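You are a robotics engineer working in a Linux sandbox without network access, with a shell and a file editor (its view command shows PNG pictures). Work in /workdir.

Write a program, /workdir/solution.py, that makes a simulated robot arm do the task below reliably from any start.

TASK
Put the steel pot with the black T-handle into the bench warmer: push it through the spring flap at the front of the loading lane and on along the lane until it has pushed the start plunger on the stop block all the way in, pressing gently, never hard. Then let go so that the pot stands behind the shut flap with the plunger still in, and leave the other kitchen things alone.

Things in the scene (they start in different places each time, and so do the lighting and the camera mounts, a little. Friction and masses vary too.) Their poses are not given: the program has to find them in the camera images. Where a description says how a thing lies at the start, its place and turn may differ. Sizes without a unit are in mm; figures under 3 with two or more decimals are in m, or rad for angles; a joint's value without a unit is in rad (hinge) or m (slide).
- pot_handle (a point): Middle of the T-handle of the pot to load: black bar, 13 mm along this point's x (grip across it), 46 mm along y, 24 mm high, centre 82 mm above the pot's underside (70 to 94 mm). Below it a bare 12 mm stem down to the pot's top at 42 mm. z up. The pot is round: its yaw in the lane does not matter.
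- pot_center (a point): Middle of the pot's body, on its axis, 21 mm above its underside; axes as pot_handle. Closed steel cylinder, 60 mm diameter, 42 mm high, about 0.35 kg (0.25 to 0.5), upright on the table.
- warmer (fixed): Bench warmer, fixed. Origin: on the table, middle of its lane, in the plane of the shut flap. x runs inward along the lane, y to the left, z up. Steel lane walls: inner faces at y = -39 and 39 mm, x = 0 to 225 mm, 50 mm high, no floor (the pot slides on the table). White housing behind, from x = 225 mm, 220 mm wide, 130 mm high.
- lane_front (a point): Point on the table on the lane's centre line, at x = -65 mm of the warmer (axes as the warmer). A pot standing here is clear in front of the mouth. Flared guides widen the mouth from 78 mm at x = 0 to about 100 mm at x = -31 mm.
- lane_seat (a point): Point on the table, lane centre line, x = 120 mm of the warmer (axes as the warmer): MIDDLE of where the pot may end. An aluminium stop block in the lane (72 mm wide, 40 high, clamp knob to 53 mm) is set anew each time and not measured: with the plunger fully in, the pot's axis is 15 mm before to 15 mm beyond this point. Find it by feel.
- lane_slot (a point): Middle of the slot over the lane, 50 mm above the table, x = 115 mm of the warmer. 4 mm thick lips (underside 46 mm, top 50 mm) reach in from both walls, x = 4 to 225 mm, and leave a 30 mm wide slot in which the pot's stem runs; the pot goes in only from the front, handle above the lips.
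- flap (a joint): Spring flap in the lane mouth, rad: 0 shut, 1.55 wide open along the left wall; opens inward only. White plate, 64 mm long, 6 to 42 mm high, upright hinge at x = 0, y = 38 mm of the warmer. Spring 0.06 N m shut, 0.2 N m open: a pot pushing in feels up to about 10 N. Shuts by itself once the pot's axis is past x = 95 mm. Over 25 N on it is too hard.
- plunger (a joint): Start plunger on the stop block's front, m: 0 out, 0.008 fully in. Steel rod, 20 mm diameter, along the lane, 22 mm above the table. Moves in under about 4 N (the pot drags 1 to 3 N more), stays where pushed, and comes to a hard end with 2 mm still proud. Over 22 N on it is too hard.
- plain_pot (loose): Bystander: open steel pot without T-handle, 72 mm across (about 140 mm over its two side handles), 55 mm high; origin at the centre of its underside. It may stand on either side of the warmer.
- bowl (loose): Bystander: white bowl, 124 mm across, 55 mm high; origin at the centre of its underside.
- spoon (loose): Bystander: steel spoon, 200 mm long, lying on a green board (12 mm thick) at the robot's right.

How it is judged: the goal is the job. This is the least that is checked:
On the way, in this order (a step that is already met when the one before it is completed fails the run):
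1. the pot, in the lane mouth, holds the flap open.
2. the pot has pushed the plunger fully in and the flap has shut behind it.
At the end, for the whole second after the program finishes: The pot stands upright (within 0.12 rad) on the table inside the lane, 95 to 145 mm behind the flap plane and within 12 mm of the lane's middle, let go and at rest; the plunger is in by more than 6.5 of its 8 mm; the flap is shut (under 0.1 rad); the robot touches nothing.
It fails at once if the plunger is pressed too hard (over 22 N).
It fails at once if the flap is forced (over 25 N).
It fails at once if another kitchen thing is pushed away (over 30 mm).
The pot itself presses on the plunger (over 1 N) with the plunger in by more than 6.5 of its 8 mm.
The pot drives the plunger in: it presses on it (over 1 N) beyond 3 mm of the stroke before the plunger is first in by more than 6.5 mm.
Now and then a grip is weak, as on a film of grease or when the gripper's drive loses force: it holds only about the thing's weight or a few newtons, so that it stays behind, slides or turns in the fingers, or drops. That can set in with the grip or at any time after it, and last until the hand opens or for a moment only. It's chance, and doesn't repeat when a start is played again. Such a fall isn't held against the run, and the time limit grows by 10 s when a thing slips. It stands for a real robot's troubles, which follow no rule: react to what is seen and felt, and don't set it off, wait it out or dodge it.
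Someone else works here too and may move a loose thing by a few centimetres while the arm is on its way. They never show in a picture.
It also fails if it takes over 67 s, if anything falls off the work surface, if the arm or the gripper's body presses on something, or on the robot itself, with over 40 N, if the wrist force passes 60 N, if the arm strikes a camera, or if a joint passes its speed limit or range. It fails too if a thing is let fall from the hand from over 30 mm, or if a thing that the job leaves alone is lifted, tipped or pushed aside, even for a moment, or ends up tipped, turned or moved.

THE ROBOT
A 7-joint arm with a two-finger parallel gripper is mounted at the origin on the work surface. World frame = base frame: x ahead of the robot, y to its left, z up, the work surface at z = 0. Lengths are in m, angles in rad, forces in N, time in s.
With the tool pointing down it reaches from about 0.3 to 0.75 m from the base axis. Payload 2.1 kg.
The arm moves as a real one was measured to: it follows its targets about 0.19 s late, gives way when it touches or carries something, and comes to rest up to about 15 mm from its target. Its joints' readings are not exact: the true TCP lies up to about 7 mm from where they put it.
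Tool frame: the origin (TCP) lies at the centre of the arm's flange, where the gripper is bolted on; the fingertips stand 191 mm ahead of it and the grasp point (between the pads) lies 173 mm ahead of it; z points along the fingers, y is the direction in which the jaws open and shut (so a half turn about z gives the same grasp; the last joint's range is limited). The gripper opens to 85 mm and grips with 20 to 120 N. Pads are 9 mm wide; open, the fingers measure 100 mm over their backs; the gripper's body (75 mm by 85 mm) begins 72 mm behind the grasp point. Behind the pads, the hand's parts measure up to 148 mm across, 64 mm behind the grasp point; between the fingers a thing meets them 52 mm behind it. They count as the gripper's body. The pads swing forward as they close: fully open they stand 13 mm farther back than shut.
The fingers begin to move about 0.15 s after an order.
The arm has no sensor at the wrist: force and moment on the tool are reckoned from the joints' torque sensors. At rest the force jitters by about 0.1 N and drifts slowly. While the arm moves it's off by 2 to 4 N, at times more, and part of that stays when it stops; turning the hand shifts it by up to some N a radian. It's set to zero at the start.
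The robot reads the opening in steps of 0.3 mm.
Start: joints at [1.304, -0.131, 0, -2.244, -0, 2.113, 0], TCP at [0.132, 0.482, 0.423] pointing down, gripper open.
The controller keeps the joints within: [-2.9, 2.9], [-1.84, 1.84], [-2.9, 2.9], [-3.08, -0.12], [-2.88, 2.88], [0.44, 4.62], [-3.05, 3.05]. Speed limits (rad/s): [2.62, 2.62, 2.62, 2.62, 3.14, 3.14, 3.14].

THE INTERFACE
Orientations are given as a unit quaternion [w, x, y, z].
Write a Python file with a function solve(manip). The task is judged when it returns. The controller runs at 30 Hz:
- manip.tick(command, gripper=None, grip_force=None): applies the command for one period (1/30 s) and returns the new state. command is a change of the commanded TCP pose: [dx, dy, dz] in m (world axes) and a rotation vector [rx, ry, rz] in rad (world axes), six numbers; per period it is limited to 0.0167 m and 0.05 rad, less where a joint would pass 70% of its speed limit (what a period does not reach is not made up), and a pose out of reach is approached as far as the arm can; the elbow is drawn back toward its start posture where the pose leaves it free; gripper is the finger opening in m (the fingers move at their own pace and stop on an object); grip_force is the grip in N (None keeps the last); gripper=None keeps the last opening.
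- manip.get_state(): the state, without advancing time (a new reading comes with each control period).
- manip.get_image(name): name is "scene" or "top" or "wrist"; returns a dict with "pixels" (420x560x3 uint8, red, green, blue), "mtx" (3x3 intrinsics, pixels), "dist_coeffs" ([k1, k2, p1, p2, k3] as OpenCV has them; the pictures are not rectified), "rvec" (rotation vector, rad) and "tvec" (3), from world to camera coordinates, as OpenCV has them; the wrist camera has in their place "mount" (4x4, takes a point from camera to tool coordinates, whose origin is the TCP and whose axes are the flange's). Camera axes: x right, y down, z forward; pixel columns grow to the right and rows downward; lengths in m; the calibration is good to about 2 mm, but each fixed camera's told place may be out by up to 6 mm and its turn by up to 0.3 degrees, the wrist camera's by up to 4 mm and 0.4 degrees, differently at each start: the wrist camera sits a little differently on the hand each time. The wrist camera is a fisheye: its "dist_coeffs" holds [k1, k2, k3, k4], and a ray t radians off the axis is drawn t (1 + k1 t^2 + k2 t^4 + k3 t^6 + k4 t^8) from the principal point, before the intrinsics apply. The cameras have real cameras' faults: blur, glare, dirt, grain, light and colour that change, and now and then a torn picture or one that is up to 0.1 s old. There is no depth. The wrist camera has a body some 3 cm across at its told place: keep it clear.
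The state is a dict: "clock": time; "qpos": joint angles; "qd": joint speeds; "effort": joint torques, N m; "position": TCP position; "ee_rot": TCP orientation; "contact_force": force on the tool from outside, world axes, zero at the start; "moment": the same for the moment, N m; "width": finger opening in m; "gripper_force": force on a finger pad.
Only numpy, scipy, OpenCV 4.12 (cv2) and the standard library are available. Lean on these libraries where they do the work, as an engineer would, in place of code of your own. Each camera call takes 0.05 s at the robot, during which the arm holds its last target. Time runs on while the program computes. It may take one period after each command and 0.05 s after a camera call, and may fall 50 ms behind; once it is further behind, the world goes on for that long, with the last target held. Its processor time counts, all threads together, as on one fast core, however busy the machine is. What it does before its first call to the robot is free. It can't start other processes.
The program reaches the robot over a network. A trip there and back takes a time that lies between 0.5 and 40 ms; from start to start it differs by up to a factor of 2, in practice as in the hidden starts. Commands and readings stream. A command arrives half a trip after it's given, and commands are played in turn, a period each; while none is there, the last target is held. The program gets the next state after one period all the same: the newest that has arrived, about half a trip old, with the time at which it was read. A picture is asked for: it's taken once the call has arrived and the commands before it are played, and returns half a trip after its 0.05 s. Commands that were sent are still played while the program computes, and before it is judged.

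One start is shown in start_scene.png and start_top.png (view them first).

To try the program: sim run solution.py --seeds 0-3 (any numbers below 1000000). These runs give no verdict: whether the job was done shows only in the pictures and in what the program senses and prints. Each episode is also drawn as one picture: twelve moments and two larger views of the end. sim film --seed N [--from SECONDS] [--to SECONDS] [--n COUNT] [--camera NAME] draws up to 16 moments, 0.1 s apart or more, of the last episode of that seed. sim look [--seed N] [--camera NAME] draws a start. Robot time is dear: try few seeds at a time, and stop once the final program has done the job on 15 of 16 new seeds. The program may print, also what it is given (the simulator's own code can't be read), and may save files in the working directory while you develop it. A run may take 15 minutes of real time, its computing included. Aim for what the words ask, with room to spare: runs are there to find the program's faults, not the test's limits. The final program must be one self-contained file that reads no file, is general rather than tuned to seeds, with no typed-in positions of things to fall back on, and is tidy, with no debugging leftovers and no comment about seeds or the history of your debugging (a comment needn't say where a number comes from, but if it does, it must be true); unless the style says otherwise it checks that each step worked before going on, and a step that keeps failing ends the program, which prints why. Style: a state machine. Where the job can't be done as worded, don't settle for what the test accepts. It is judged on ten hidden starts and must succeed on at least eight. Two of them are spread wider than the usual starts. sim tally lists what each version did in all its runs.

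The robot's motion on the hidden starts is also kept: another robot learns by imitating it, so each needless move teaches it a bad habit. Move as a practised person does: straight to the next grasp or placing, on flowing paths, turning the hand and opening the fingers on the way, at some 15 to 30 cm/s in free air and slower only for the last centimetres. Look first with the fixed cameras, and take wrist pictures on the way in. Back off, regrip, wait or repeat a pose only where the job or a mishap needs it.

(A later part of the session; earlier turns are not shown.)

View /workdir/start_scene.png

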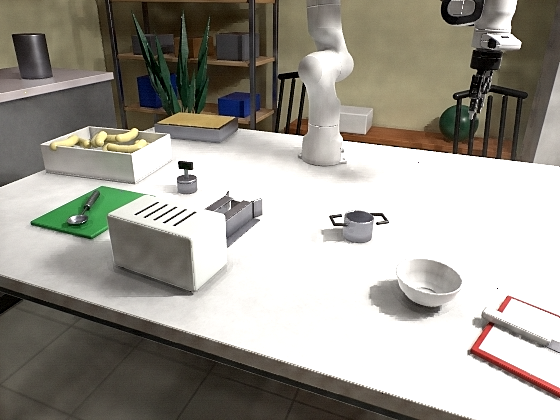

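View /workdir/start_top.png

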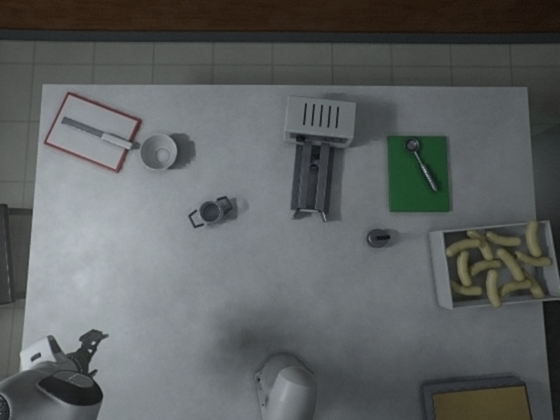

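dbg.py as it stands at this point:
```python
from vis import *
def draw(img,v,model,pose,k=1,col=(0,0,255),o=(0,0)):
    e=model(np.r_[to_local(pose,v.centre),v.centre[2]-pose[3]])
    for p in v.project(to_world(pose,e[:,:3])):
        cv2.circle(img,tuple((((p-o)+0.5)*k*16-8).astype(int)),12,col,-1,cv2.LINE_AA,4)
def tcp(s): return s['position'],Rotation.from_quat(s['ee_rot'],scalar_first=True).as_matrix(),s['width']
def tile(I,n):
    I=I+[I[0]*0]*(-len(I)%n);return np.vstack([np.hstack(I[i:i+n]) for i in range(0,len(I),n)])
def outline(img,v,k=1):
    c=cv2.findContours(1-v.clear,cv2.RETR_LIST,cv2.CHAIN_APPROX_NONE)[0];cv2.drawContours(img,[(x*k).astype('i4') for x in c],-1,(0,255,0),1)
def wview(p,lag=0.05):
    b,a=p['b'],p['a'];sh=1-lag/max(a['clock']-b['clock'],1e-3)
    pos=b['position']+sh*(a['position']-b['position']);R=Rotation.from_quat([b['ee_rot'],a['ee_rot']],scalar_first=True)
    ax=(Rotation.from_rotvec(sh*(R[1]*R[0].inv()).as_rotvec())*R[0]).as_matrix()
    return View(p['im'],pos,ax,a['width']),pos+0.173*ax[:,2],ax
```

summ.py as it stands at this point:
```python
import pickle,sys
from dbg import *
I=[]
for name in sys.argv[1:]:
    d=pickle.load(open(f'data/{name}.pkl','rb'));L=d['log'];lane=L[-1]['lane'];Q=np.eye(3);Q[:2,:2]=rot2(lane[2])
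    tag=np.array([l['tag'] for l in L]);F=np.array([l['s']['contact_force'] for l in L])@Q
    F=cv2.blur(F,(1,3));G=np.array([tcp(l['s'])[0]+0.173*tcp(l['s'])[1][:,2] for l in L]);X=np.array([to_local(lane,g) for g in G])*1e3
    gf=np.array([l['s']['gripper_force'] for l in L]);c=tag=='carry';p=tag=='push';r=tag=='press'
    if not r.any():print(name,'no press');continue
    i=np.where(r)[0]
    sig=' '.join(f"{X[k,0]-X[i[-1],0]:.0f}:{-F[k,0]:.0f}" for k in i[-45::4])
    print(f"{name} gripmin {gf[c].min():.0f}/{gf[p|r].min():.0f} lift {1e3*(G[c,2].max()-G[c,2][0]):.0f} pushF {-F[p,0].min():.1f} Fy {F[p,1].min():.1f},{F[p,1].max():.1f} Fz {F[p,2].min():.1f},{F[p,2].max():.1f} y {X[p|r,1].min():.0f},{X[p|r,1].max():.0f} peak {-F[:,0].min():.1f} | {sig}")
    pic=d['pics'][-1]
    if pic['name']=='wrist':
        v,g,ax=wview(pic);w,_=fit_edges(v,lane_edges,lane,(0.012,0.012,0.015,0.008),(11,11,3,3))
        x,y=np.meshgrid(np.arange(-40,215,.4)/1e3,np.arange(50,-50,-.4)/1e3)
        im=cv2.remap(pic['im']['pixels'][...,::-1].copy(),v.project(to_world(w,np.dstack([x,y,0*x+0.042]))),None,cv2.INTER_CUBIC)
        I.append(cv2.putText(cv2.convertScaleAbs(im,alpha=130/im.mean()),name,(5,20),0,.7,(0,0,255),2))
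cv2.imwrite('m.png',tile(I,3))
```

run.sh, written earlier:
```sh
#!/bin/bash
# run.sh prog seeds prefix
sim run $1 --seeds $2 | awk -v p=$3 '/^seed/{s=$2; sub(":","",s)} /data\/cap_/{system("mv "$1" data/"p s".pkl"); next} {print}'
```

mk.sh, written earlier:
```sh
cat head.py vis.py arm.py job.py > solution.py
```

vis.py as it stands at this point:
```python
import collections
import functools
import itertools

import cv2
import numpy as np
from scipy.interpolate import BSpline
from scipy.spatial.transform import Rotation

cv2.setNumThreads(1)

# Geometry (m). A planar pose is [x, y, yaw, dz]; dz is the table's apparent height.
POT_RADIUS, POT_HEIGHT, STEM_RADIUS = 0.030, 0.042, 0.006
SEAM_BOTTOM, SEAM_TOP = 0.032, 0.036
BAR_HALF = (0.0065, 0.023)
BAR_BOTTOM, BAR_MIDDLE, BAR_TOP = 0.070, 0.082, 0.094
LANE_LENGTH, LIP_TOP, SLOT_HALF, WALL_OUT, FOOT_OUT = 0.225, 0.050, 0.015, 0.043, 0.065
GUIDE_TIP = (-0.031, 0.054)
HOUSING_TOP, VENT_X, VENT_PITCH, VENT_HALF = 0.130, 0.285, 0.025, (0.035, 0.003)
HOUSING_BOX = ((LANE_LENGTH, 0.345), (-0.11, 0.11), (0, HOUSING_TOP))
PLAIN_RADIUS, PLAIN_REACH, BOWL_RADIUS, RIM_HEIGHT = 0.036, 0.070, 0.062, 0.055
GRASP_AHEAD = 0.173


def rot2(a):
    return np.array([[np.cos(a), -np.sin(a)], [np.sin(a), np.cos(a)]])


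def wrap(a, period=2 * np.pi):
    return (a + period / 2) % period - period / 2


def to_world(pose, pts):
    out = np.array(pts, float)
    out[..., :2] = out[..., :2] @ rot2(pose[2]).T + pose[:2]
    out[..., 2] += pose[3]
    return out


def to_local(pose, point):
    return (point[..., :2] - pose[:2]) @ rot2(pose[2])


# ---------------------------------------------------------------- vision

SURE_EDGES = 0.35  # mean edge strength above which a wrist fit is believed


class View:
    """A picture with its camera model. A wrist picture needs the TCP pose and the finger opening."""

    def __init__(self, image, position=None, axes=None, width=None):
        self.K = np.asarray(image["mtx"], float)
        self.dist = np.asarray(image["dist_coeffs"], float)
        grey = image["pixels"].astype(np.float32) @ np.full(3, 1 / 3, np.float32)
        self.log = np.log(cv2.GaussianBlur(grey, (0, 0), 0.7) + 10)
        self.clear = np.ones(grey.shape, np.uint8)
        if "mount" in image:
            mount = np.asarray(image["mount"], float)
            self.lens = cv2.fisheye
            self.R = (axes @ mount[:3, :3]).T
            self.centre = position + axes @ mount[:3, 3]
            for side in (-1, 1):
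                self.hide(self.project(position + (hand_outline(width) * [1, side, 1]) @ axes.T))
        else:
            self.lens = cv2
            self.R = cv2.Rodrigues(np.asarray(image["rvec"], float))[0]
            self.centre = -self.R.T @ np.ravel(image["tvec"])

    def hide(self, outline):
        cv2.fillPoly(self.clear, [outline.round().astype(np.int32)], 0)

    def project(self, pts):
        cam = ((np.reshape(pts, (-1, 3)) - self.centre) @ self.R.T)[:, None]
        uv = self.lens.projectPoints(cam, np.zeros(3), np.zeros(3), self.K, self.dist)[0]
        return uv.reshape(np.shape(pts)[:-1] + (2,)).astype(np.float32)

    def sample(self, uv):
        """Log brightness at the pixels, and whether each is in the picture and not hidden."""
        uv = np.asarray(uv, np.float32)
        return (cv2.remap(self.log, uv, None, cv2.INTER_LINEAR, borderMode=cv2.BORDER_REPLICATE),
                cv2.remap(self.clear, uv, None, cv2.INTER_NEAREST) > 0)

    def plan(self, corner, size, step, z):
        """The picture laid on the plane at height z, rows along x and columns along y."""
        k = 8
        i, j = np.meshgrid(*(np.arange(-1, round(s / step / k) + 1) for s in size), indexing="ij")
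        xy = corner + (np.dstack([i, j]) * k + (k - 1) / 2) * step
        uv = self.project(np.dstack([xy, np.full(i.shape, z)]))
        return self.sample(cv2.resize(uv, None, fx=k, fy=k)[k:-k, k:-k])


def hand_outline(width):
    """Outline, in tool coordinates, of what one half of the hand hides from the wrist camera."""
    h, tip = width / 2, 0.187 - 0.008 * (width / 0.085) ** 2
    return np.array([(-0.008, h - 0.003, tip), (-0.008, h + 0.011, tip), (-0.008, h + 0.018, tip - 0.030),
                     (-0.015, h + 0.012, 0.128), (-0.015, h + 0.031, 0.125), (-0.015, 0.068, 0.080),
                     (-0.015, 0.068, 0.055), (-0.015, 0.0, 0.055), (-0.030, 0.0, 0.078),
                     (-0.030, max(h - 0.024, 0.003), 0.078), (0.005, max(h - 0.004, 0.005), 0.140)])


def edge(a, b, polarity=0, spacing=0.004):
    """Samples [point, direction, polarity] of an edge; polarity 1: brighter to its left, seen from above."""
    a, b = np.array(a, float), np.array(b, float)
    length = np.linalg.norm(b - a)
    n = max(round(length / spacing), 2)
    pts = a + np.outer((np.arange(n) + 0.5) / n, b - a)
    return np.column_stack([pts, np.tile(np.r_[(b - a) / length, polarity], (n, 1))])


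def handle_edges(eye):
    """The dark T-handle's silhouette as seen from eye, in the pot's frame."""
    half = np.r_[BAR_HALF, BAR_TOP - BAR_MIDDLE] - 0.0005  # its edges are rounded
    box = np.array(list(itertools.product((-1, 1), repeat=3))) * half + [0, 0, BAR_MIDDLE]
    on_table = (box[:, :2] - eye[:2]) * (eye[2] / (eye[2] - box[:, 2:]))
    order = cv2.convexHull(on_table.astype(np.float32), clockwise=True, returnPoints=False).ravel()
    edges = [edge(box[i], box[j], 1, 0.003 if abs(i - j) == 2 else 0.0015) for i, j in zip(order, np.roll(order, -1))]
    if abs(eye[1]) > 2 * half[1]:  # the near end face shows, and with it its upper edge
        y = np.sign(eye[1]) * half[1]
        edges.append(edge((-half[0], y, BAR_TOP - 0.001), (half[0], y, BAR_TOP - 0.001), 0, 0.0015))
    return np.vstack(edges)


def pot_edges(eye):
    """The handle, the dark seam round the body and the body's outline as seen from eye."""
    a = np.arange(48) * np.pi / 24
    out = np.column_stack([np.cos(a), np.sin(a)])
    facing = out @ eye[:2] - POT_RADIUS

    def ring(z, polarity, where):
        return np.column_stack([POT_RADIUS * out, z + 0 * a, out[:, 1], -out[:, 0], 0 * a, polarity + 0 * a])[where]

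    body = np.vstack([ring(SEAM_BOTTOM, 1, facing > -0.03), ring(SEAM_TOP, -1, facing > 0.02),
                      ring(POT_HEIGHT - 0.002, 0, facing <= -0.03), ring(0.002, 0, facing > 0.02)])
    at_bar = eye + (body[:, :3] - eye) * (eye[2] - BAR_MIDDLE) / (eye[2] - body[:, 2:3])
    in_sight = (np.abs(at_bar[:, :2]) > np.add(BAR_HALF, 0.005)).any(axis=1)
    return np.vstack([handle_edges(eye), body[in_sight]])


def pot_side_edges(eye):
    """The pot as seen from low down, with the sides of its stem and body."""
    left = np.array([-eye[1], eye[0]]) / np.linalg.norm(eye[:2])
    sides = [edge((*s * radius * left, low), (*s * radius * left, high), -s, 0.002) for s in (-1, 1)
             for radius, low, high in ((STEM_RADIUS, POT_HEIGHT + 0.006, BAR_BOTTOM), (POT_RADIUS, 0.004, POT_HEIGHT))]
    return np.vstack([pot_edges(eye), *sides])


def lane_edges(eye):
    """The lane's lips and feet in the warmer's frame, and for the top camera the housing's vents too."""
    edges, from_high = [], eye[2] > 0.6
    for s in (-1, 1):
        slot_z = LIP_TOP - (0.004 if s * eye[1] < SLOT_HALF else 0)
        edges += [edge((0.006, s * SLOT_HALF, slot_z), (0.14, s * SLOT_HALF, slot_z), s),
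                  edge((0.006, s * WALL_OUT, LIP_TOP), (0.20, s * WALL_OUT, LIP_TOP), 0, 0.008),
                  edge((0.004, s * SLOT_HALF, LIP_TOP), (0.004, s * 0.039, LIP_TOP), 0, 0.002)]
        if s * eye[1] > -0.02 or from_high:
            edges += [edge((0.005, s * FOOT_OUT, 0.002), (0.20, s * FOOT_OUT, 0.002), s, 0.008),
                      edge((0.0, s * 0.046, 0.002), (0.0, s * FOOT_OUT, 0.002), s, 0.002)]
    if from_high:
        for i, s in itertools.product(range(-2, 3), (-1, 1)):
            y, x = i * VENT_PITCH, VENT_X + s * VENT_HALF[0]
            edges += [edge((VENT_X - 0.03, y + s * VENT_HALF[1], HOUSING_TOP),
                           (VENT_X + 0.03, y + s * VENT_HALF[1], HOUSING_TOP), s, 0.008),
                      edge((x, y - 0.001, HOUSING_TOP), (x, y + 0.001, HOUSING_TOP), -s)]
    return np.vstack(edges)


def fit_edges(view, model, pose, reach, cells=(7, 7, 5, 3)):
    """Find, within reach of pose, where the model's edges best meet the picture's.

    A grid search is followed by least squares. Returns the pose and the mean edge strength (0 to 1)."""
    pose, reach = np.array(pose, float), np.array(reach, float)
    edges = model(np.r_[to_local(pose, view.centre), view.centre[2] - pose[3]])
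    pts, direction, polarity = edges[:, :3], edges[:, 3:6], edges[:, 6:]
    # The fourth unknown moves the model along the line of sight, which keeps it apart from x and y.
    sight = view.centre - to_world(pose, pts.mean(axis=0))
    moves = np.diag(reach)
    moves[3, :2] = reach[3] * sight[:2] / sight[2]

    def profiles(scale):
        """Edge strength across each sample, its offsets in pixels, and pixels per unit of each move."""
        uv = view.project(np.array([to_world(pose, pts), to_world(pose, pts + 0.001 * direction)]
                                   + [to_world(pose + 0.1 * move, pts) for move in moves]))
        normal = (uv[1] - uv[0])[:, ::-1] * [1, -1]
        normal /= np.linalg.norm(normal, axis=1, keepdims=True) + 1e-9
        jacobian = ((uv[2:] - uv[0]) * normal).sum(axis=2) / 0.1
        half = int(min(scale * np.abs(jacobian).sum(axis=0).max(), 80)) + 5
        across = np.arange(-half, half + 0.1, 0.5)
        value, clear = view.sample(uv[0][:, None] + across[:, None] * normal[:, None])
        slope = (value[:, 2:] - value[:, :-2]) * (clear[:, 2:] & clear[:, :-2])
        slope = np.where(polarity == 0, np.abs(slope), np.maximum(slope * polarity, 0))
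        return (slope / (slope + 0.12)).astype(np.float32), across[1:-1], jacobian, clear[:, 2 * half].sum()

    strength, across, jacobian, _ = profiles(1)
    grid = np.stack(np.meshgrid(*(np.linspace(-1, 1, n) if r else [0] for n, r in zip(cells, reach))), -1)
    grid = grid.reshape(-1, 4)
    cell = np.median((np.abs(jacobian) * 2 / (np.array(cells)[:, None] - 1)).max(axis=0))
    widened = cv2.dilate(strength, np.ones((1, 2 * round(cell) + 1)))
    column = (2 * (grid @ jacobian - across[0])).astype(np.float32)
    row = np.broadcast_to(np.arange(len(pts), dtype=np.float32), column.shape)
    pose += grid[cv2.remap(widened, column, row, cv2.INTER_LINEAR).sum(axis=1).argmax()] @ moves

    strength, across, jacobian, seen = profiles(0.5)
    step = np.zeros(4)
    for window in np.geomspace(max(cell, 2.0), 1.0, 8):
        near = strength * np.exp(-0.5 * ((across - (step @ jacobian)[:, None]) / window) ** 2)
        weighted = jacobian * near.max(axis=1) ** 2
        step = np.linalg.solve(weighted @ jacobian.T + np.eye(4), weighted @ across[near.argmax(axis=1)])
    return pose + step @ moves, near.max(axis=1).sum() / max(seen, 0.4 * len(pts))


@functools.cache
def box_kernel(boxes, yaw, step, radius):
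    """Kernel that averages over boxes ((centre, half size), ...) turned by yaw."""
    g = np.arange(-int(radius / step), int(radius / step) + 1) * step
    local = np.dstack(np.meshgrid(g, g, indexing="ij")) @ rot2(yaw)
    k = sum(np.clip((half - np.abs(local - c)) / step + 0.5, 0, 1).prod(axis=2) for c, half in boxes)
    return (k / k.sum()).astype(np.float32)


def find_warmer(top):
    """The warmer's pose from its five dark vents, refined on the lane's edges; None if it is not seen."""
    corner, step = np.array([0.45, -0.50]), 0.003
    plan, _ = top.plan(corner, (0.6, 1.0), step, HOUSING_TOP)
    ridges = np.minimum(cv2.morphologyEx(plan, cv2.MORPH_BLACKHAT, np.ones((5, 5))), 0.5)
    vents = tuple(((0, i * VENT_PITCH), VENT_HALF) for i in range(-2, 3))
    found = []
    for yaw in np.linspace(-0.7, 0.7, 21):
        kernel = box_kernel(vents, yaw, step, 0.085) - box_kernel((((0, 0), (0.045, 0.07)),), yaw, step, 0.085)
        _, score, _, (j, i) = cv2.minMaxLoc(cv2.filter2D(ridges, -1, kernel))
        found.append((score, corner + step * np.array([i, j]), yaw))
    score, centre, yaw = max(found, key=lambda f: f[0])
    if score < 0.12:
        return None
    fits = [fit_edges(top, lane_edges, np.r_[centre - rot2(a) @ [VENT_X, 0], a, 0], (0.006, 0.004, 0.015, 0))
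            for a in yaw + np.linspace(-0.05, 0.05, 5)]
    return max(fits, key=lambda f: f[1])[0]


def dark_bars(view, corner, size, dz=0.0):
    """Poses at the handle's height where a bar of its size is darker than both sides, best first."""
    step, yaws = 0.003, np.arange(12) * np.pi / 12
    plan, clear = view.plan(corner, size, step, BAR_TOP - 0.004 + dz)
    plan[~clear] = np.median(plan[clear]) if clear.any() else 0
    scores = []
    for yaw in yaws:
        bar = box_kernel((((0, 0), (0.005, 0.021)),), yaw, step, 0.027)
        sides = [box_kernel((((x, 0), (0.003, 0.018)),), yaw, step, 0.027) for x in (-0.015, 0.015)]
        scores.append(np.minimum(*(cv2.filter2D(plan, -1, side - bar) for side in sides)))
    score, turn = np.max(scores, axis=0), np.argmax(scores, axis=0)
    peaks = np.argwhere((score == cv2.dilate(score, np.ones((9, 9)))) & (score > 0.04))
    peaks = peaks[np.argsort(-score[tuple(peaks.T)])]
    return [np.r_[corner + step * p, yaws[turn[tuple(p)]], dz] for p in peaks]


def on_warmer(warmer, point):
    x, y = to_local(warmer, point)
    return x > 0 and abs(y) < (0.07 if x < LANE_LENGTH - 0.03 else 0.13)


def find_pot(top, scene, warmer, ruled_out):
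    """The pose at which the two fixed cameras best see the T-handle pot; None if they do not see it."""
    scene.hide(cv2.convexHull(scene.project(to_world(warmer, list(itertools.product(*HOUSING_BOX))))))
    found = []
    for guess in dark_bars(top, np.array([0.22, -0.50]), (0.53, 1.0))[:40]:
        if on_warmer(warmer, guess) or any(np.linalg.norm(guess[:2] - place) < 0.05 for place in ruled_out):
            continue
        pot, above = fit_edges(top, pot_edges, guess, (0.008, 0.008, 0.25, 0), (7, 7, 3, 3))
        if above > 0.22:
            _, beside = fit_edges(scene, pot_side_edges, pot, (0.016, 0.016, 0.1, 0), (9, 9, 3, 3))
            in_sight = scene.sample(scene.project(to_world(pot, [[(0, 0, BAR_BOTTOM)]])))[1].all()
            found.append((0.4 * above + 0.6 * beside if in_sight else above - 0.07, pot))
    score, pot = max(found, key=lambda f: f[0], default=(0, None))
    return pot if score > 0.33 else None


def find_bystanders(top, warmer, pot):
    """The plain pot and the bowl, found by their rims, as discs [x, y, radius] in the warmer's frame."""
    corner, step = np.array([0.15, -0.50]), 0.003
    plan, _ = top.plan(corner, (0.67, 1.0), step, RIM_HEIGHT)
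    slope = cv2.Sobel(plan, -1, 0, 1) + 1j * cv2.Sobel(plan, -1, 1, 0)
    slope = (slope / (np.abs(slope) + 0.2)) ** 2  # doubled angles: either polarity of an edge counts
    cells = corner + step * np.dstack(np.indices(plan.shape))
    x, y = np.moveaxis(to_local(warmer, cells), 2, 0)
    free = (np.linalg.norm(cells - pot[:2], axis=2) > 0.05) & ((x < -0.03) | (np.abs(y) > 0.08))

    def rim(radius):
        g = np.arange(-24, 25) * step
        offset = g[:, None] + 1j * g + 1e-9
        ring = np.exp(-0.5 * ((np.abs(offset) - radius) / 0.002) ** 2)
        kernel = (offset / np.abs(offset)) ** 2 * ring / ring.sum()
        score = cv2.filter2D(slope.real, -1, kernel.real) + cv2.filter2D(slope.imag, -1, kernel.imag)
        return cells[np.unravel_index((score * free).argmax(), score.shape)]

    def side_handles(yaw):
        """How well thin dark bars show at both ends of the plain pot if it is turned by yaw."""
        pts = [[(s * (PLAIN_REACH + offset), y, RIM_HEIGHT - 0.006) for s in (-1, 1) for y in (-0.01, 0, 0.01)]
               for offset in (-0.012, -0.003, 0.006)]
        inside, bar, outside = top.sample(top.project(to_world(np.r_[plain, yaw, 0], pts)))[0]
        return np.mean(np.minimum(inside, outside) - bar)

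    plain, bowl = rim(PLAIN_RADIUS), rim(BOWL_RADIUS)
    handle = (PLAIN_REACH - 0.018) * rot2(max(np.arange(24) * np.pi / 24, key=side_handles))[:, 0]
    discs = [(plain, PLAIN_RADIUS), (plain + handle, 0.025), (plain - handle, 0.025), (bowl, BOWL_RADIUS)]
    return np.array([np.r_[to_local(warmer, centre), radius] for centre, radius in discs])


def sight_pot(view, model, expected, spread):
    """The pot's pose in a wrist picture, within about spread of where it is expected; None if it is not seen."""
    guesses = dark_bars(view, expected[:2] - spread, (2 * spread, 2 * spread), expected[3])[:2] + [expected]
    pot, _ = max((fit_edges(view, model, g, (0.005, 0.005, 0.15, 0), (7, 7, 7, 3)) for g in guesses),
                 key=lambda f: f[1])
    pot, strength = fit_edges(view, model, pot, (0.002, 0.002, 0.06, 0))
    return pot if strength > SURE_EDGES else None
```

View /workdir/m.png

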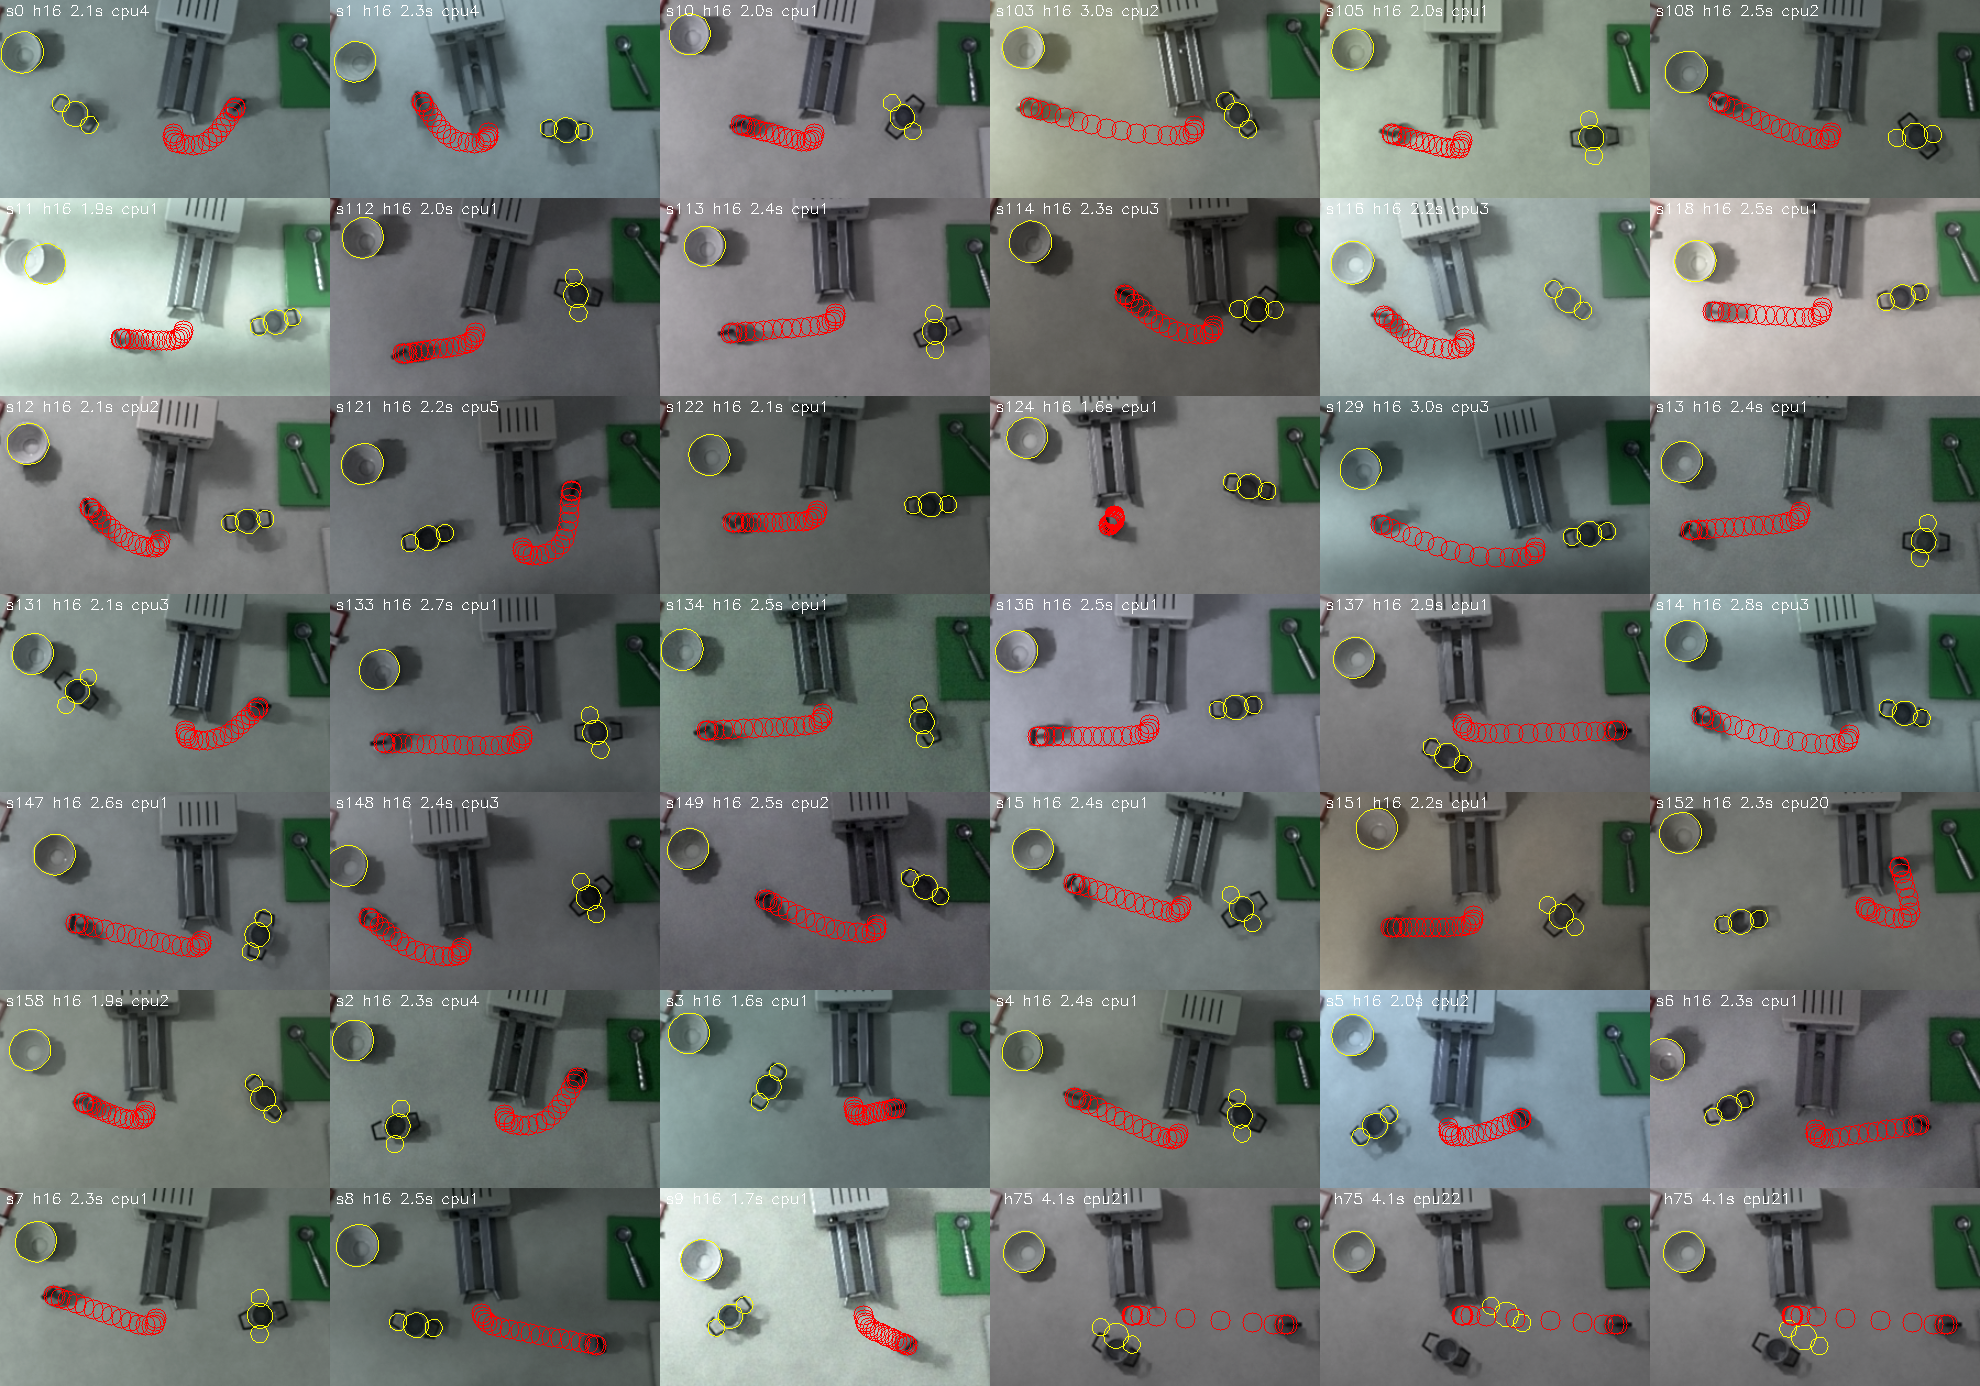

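```bash
cd /workdir; cat > v15.py <<'E'
import pickle,glob
from dbg import *
I=[]
for fn in sorted(glob.glob('data/s*.pkl'))[:32]:
    d=pickle.load(open(fn,'rb'));v=View(d['top']);w=find_warmer(v);p=find_pot(v,View(d['scene']),w,[]);B=find_bystanders(v,w,p)
    c=to_world(w,np.r_[B[0,:2],0])[:2];pl,_=v.plan(c-0.1,(0.2,0.2),0.001,0.05);im=cv2.cvtColor(cv2.normalize(pl,None,0,255,cv2.NORM_MINMAX).astype('u1'),cv2.COLOR_GRAY2BGR)
    cv2.circle(im,(100,100),70,(0,0,255));h=(B[1,:2]-B[0,:2])@rot2(w[2]).T*1e3;cv2.line(im,(100,100),(int(100+h[1]),int(100+h[0])),(0,255,0));I.append(im)
cv2.imwrite('m.png',tile(I,8))
E
python3 v15.py
```

View /workdir/m.png

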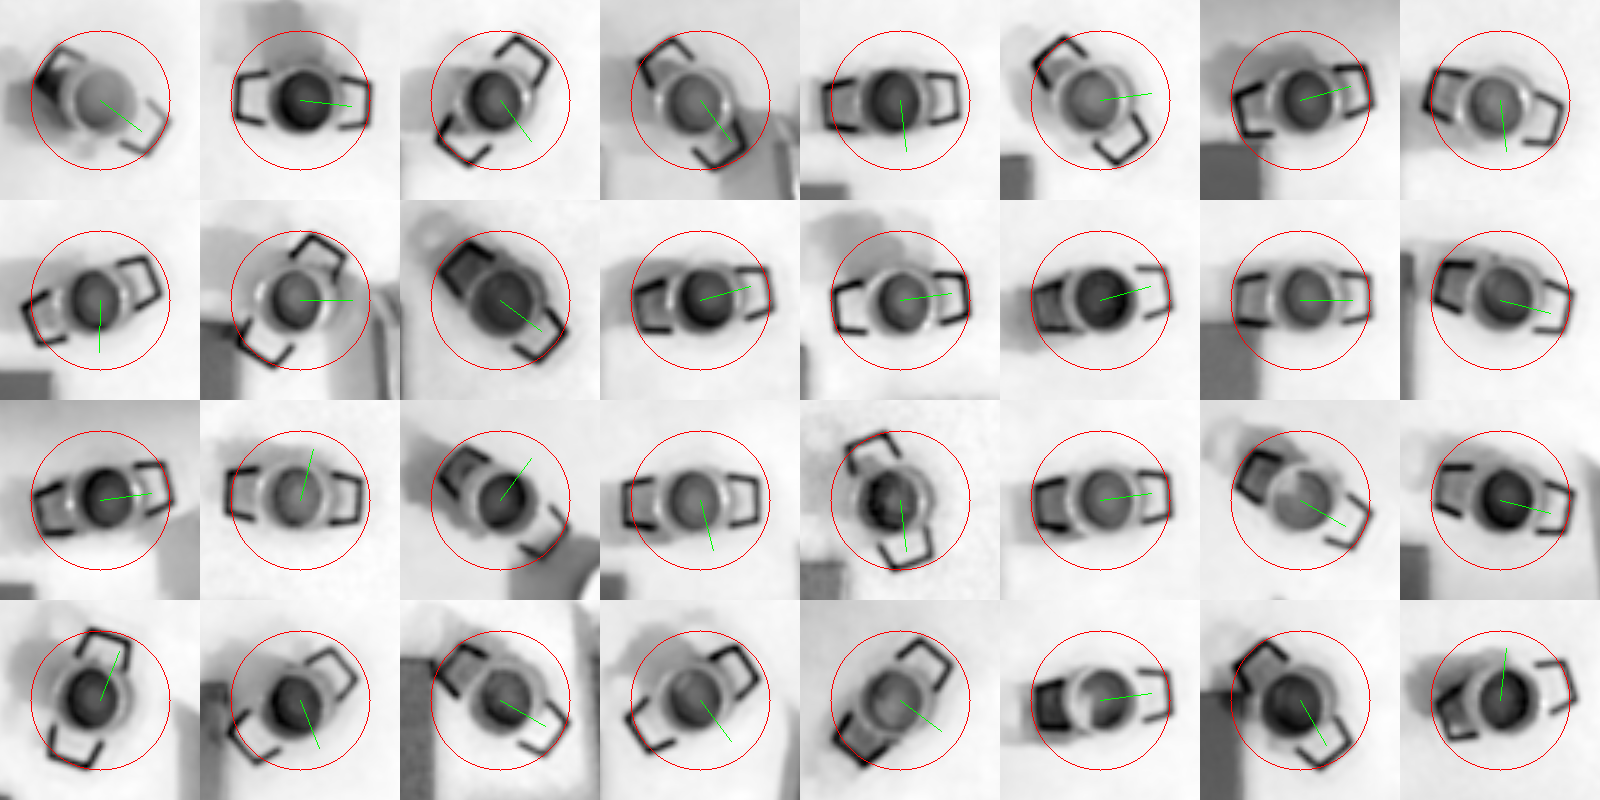

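```bash
cd /workdir; python3 - <<'E'
s=open('vis.py').read()
a=s.index("    def side_handles");b=s.index("    return np.array([np.r_[to_local(warmer, centre)")
s=s[:a]+'''    plain, bowl = rim(PLAIN_RADIUS), rim(BOWL_RADIUS)
    # The plain pot's side handles lie along the main axis of the thin dark lines round it.
    around = (cells - plain) @ [1, 1j]
    lines = dark_lines(plan) ** 2 * (np.abs(np.abs(around) - PLAIN_REACH + 0.008) < 0.017)
    handle = (PLAIN_REACH - 0.02) * rot2(np.angle(np.sum(lines * around ** 2)) / 2)[:, 0]
    discs = [(plain, PLAIN_RADIUS), (plain + handle, 0.028), (plain - handle, 0.028), (bowl, BOWL_RADIUS)]
'''+s[b:]
s=s.replace('''def find_warmer(top):''','''def dark_lines(plan):
    return np.minimum(cv2.morphologyEx(plan, cv2.MORPH_BLACKHAT, np.ones((5, 5))), 0.5)


def find_warmer(top):''')
s=s.replace("ridges = np.minimum(cv2.morphologyEx(plan, cv2.MORPH_BLACKHAT, np.ones((5, 5))), 0.5)\n","lines = dark_lines(plan)\n").replace("cv2.filter2D(ridges,","cv2.filter2D(lines,")
open('vis.py','w').write(s)
E
sh mk.sh; python3 v15.py; cp m.png m2.png; for s in 118 124 136-137 152; do ./run.sh dev.py $s r | grep -v "drawn\| run$"; done; python3 summ.py r118 r124 r136 r137 r152
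```

View /workdir/m2.png

View /workdir/m.png

```text
seed 118: ran (1.36 s)
  peaks (forces smoothed over 0.04 s; joint_speed as a share of its limit): {'wrist_N': 0.04, 'joint_speed': 0.0}
  printed:
      0.0 s  look
    Traceback (most recent call last):
      File "/workdir/dev.py", line 23, in solve
        try: solution.solve(r)
             ~~~~~~~~~~~~~~^^^
      File "/workdir/solution.py", line 867, in solve
        Job(manip).run()
        ~~~~~~~~~~~~~~^^
      File "/workdir/solution.py", line 611, in look
        top, scene = View(self.arm.picture("top")), View(self.arm.picture("scene"))
                          ~~~~~~~~~~~~~~~~^^^^^^^
      File "/workdir/solution.py", line 396, in picture
        image = self.manip.get_image(name)
      File "/workdir/dev.py", line 20, in get_image
        s.pics.append(dict(tag=t,name=n,im=im,b=b,a=s.m.get_state(),pot=np.copy(getattr(j,'pot',None)),lane=np.copy(getattr(j,'lane',None)),held=np.copy(getattr(j,'held',None))));return im
                                                                                                                                                         ~~~~~~~^^^^^^^^^^^^^^^
      File "/workdir/solution.py", line 507, in held
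        sight = self.eye - self.in_hand
                ~~~~~~~~~^~~~~~~~~~~~~~
    TypeError: unsupported operand type(s) for -: 'NoneType' and 'NoneType'
seed 124: ran (1.36 s)
  peaks (forces smoothed over 0.04 s; joint_speed as a share of its limit): {'wrist_N': 0.04, 'joint_speed': 0.0}
  printed:
      0.0 s  look
    Traceback (most recent call last):
      File "/workdir/dev.py", line 23, in solve
        try: solution.solve(r)
             ~~~~~~~~~~~~~~^^^
      File "/workdir/solution.py", line 867, in solve
        Job(manip).run()
        ~~~~~~~~~~~~~~^^
      File "/workdir/solution.py", line 611, in look
        top, scene = View(self.arm.picture("top")), View(self.arm.picture("scene"))
                          ~~~~~~~~~~~~~~~~^^^^^^^
      File "/workdir/solution.py", line 396, in picture
        image = self.manip.get_image(name)
      File "/workdir/dev.py", line 20, in get_image
        s.pics.append(dict(tag=t,name=n,im=im,b=b,a=s.m.get_state(),pot=np.copy(getattr(j,'pot',None)),lane=np.copy(getattr(j,'lane',None)),held=np.copy(getattr(j,'held',None))));return im
                                                                                                                                                         ~~~~~~~^^^^^^^^^^^^^^^
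      File "/workdir/solution.py", line 507, in held
        sight = self.eye - self.in_hand
                ~~~~~~~~~^~~~~~~~~~~~~~
    TypeError: unsupported operand type(s) for -: 'NoneType' and 'NoneType'
seed 136: ran (1.37 s)
  peaks (forces smoothed over 0.04 s; joint_speed as a share of its limit): {'wrist_N': 0.04, 'joint_speed': 0.0}
  printed:
      0.0 s  look
    Traceback (most recent call last):
      File "/workdir/dev.py", line 23, in solve
        try: solution.solve(r)
             ~~~~~~~~~~~~~~^^^
      File "/workdir/solution.py", line 867, in solve
        Job(manip).run()
        ~~~~~~~~~~~~~~^^
      File "/workdir/solution.py", line 611, in look
        top, scene = View(self.arm.picture("top")), View(self.arm.picture("scene"))
                          ~~~~~~~~~~~~~~~~^^^^^^^
      File "/workdir/solution.py", line 396, in picture
        image = self.manip.get_image(name)
      File "/workdir/dev.py", line 20, in get_image
        s.pics.append(dict(tag=t,name=n,im=im,b=b,a=s.m.get_state(),pot=np.copy(getattr(j,'pot',None)),lane=np.copy(getattr(j,'lane',None)),held=np.copy(getattr(j,'held',None))));return im
                                                                                                                                                         ~~~~~~~^^^^^^^^^^^^^^^
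      File "/workdir/solution.py", line 507, in held
        sight = self.eye - self.in_hand
                ~~~~~~~~~^~~~~~~~~~~~~~
    TypeError: unsupported operand type(s) for -: 'NoneType' and 'NoneType'
seed 137: ran (1.36 s)
  peaks (forces smoothed over 0.04 s; joint_speed as a share of its limit): {'wrist_N': 0.04, 'joint_speed': 0.0}
  printed:
      0.0 s  look
    Traceback (most recent call last):
      File "/workdir/dev.py", line 23, in solve
        try: solution.solve(r)
             ~~~~~~~~~~~~~~^^^
      File "/workdir/solution.py", line 867, in solve
        Job(manip).run()
        ~~~~~~~~~~~~~~^^
      File "/workdir/solution.py", line 611, in look
        top, scene = View(self.arm.picture("top")), View(self.arm.picture("scene"))
                          ~~~~~~~~~~~~~~~~^^^^^^^
      File "/workdir/solution.py", line 396, in picture
        image = self.manip.get_image(name)
      File "/workdir/dev.py", line 20, in get_image
        s.pics.append(dict(tag=t,name=n,im=im,b=b,a=s.m.get_state(),pot=np.copy(getattr(j,'pot',None)),lane=np.copy(getattr(j,'lane',None)),held=np.copy(getattr(j,'held',None))));return im
                                                                                                                                                         ~~~~~~~^^^^^^^^^^^^^^^
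      File "/workdir/solution.py", line 507, in held
        sight = self.eye - self.in_hand
                ~~~~~~~~~^~~~~~~~~~~~~~
    TypeError: unsupported operand type(s) for -: 'NoneType' and 'NoneType'
seed 152: ran (1.36 s)
  peaks (forces smoothed over 0.04 s; joint_speed as a share of its limit): {'wrist_N': 0.04, 'joint_speed': 0.0}
  printed:
      0.0 s  look
    Traceback (most recent call last):
      File "/workdir/dev.py", line 23, in solve
        try: solution.solve(r)
             ~~~~~~~~~~~~~~^^^
      File "/workdir/solution.py", line 867, in solve
        Job(manip).run()
        ~~~~~~~~~~~~~~^^
      File "/workdir/solution.py", line 611, in look
        top, scene = View(self.arm.picture("top")), View(self.arm.picture("scene"))
                          ~~~~~~~~~~~~~~~~^^^^^^^
      File "/workdir/solution.py", line 396, in picture
        image = self.manip.get_image(name)
      File "/workdir/dev.py", line 20, in get_image
        s.pics.append(dict(tag=t,name=n,im=im,b=b,a=s.m.get_state(),pot=np.copy(getattr(j,'pot',None)),lane=np.copy(getattr(j,'lane',None)),held=np.copy(getattr(j,'held',None))));return im
                                                                                                                                                         ~~~~~~~^^^^^^^^^^^^^^^
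      File "/workdir/solution.py", line 507, in held
        sight = self.eye - self.in_hand
                ~~~~~~~~~^~~~~~~~~~~~~~
    TypeError: unsupported operand type(s) for -: 'NoneType' and 'NoneType'
Traceback (most recent call last):
  File "/workdir/summ.py", line 5, in <module>
    d=pickle.load(open(f'data/{name}.pkl','rb'));L=d['log'];lane=L[-1]['lane'];Q=np.eye(3);Q[:2,:2]=rot2(lane[2])
                                                                 ~^^^^
IndexError: list index out of range
```

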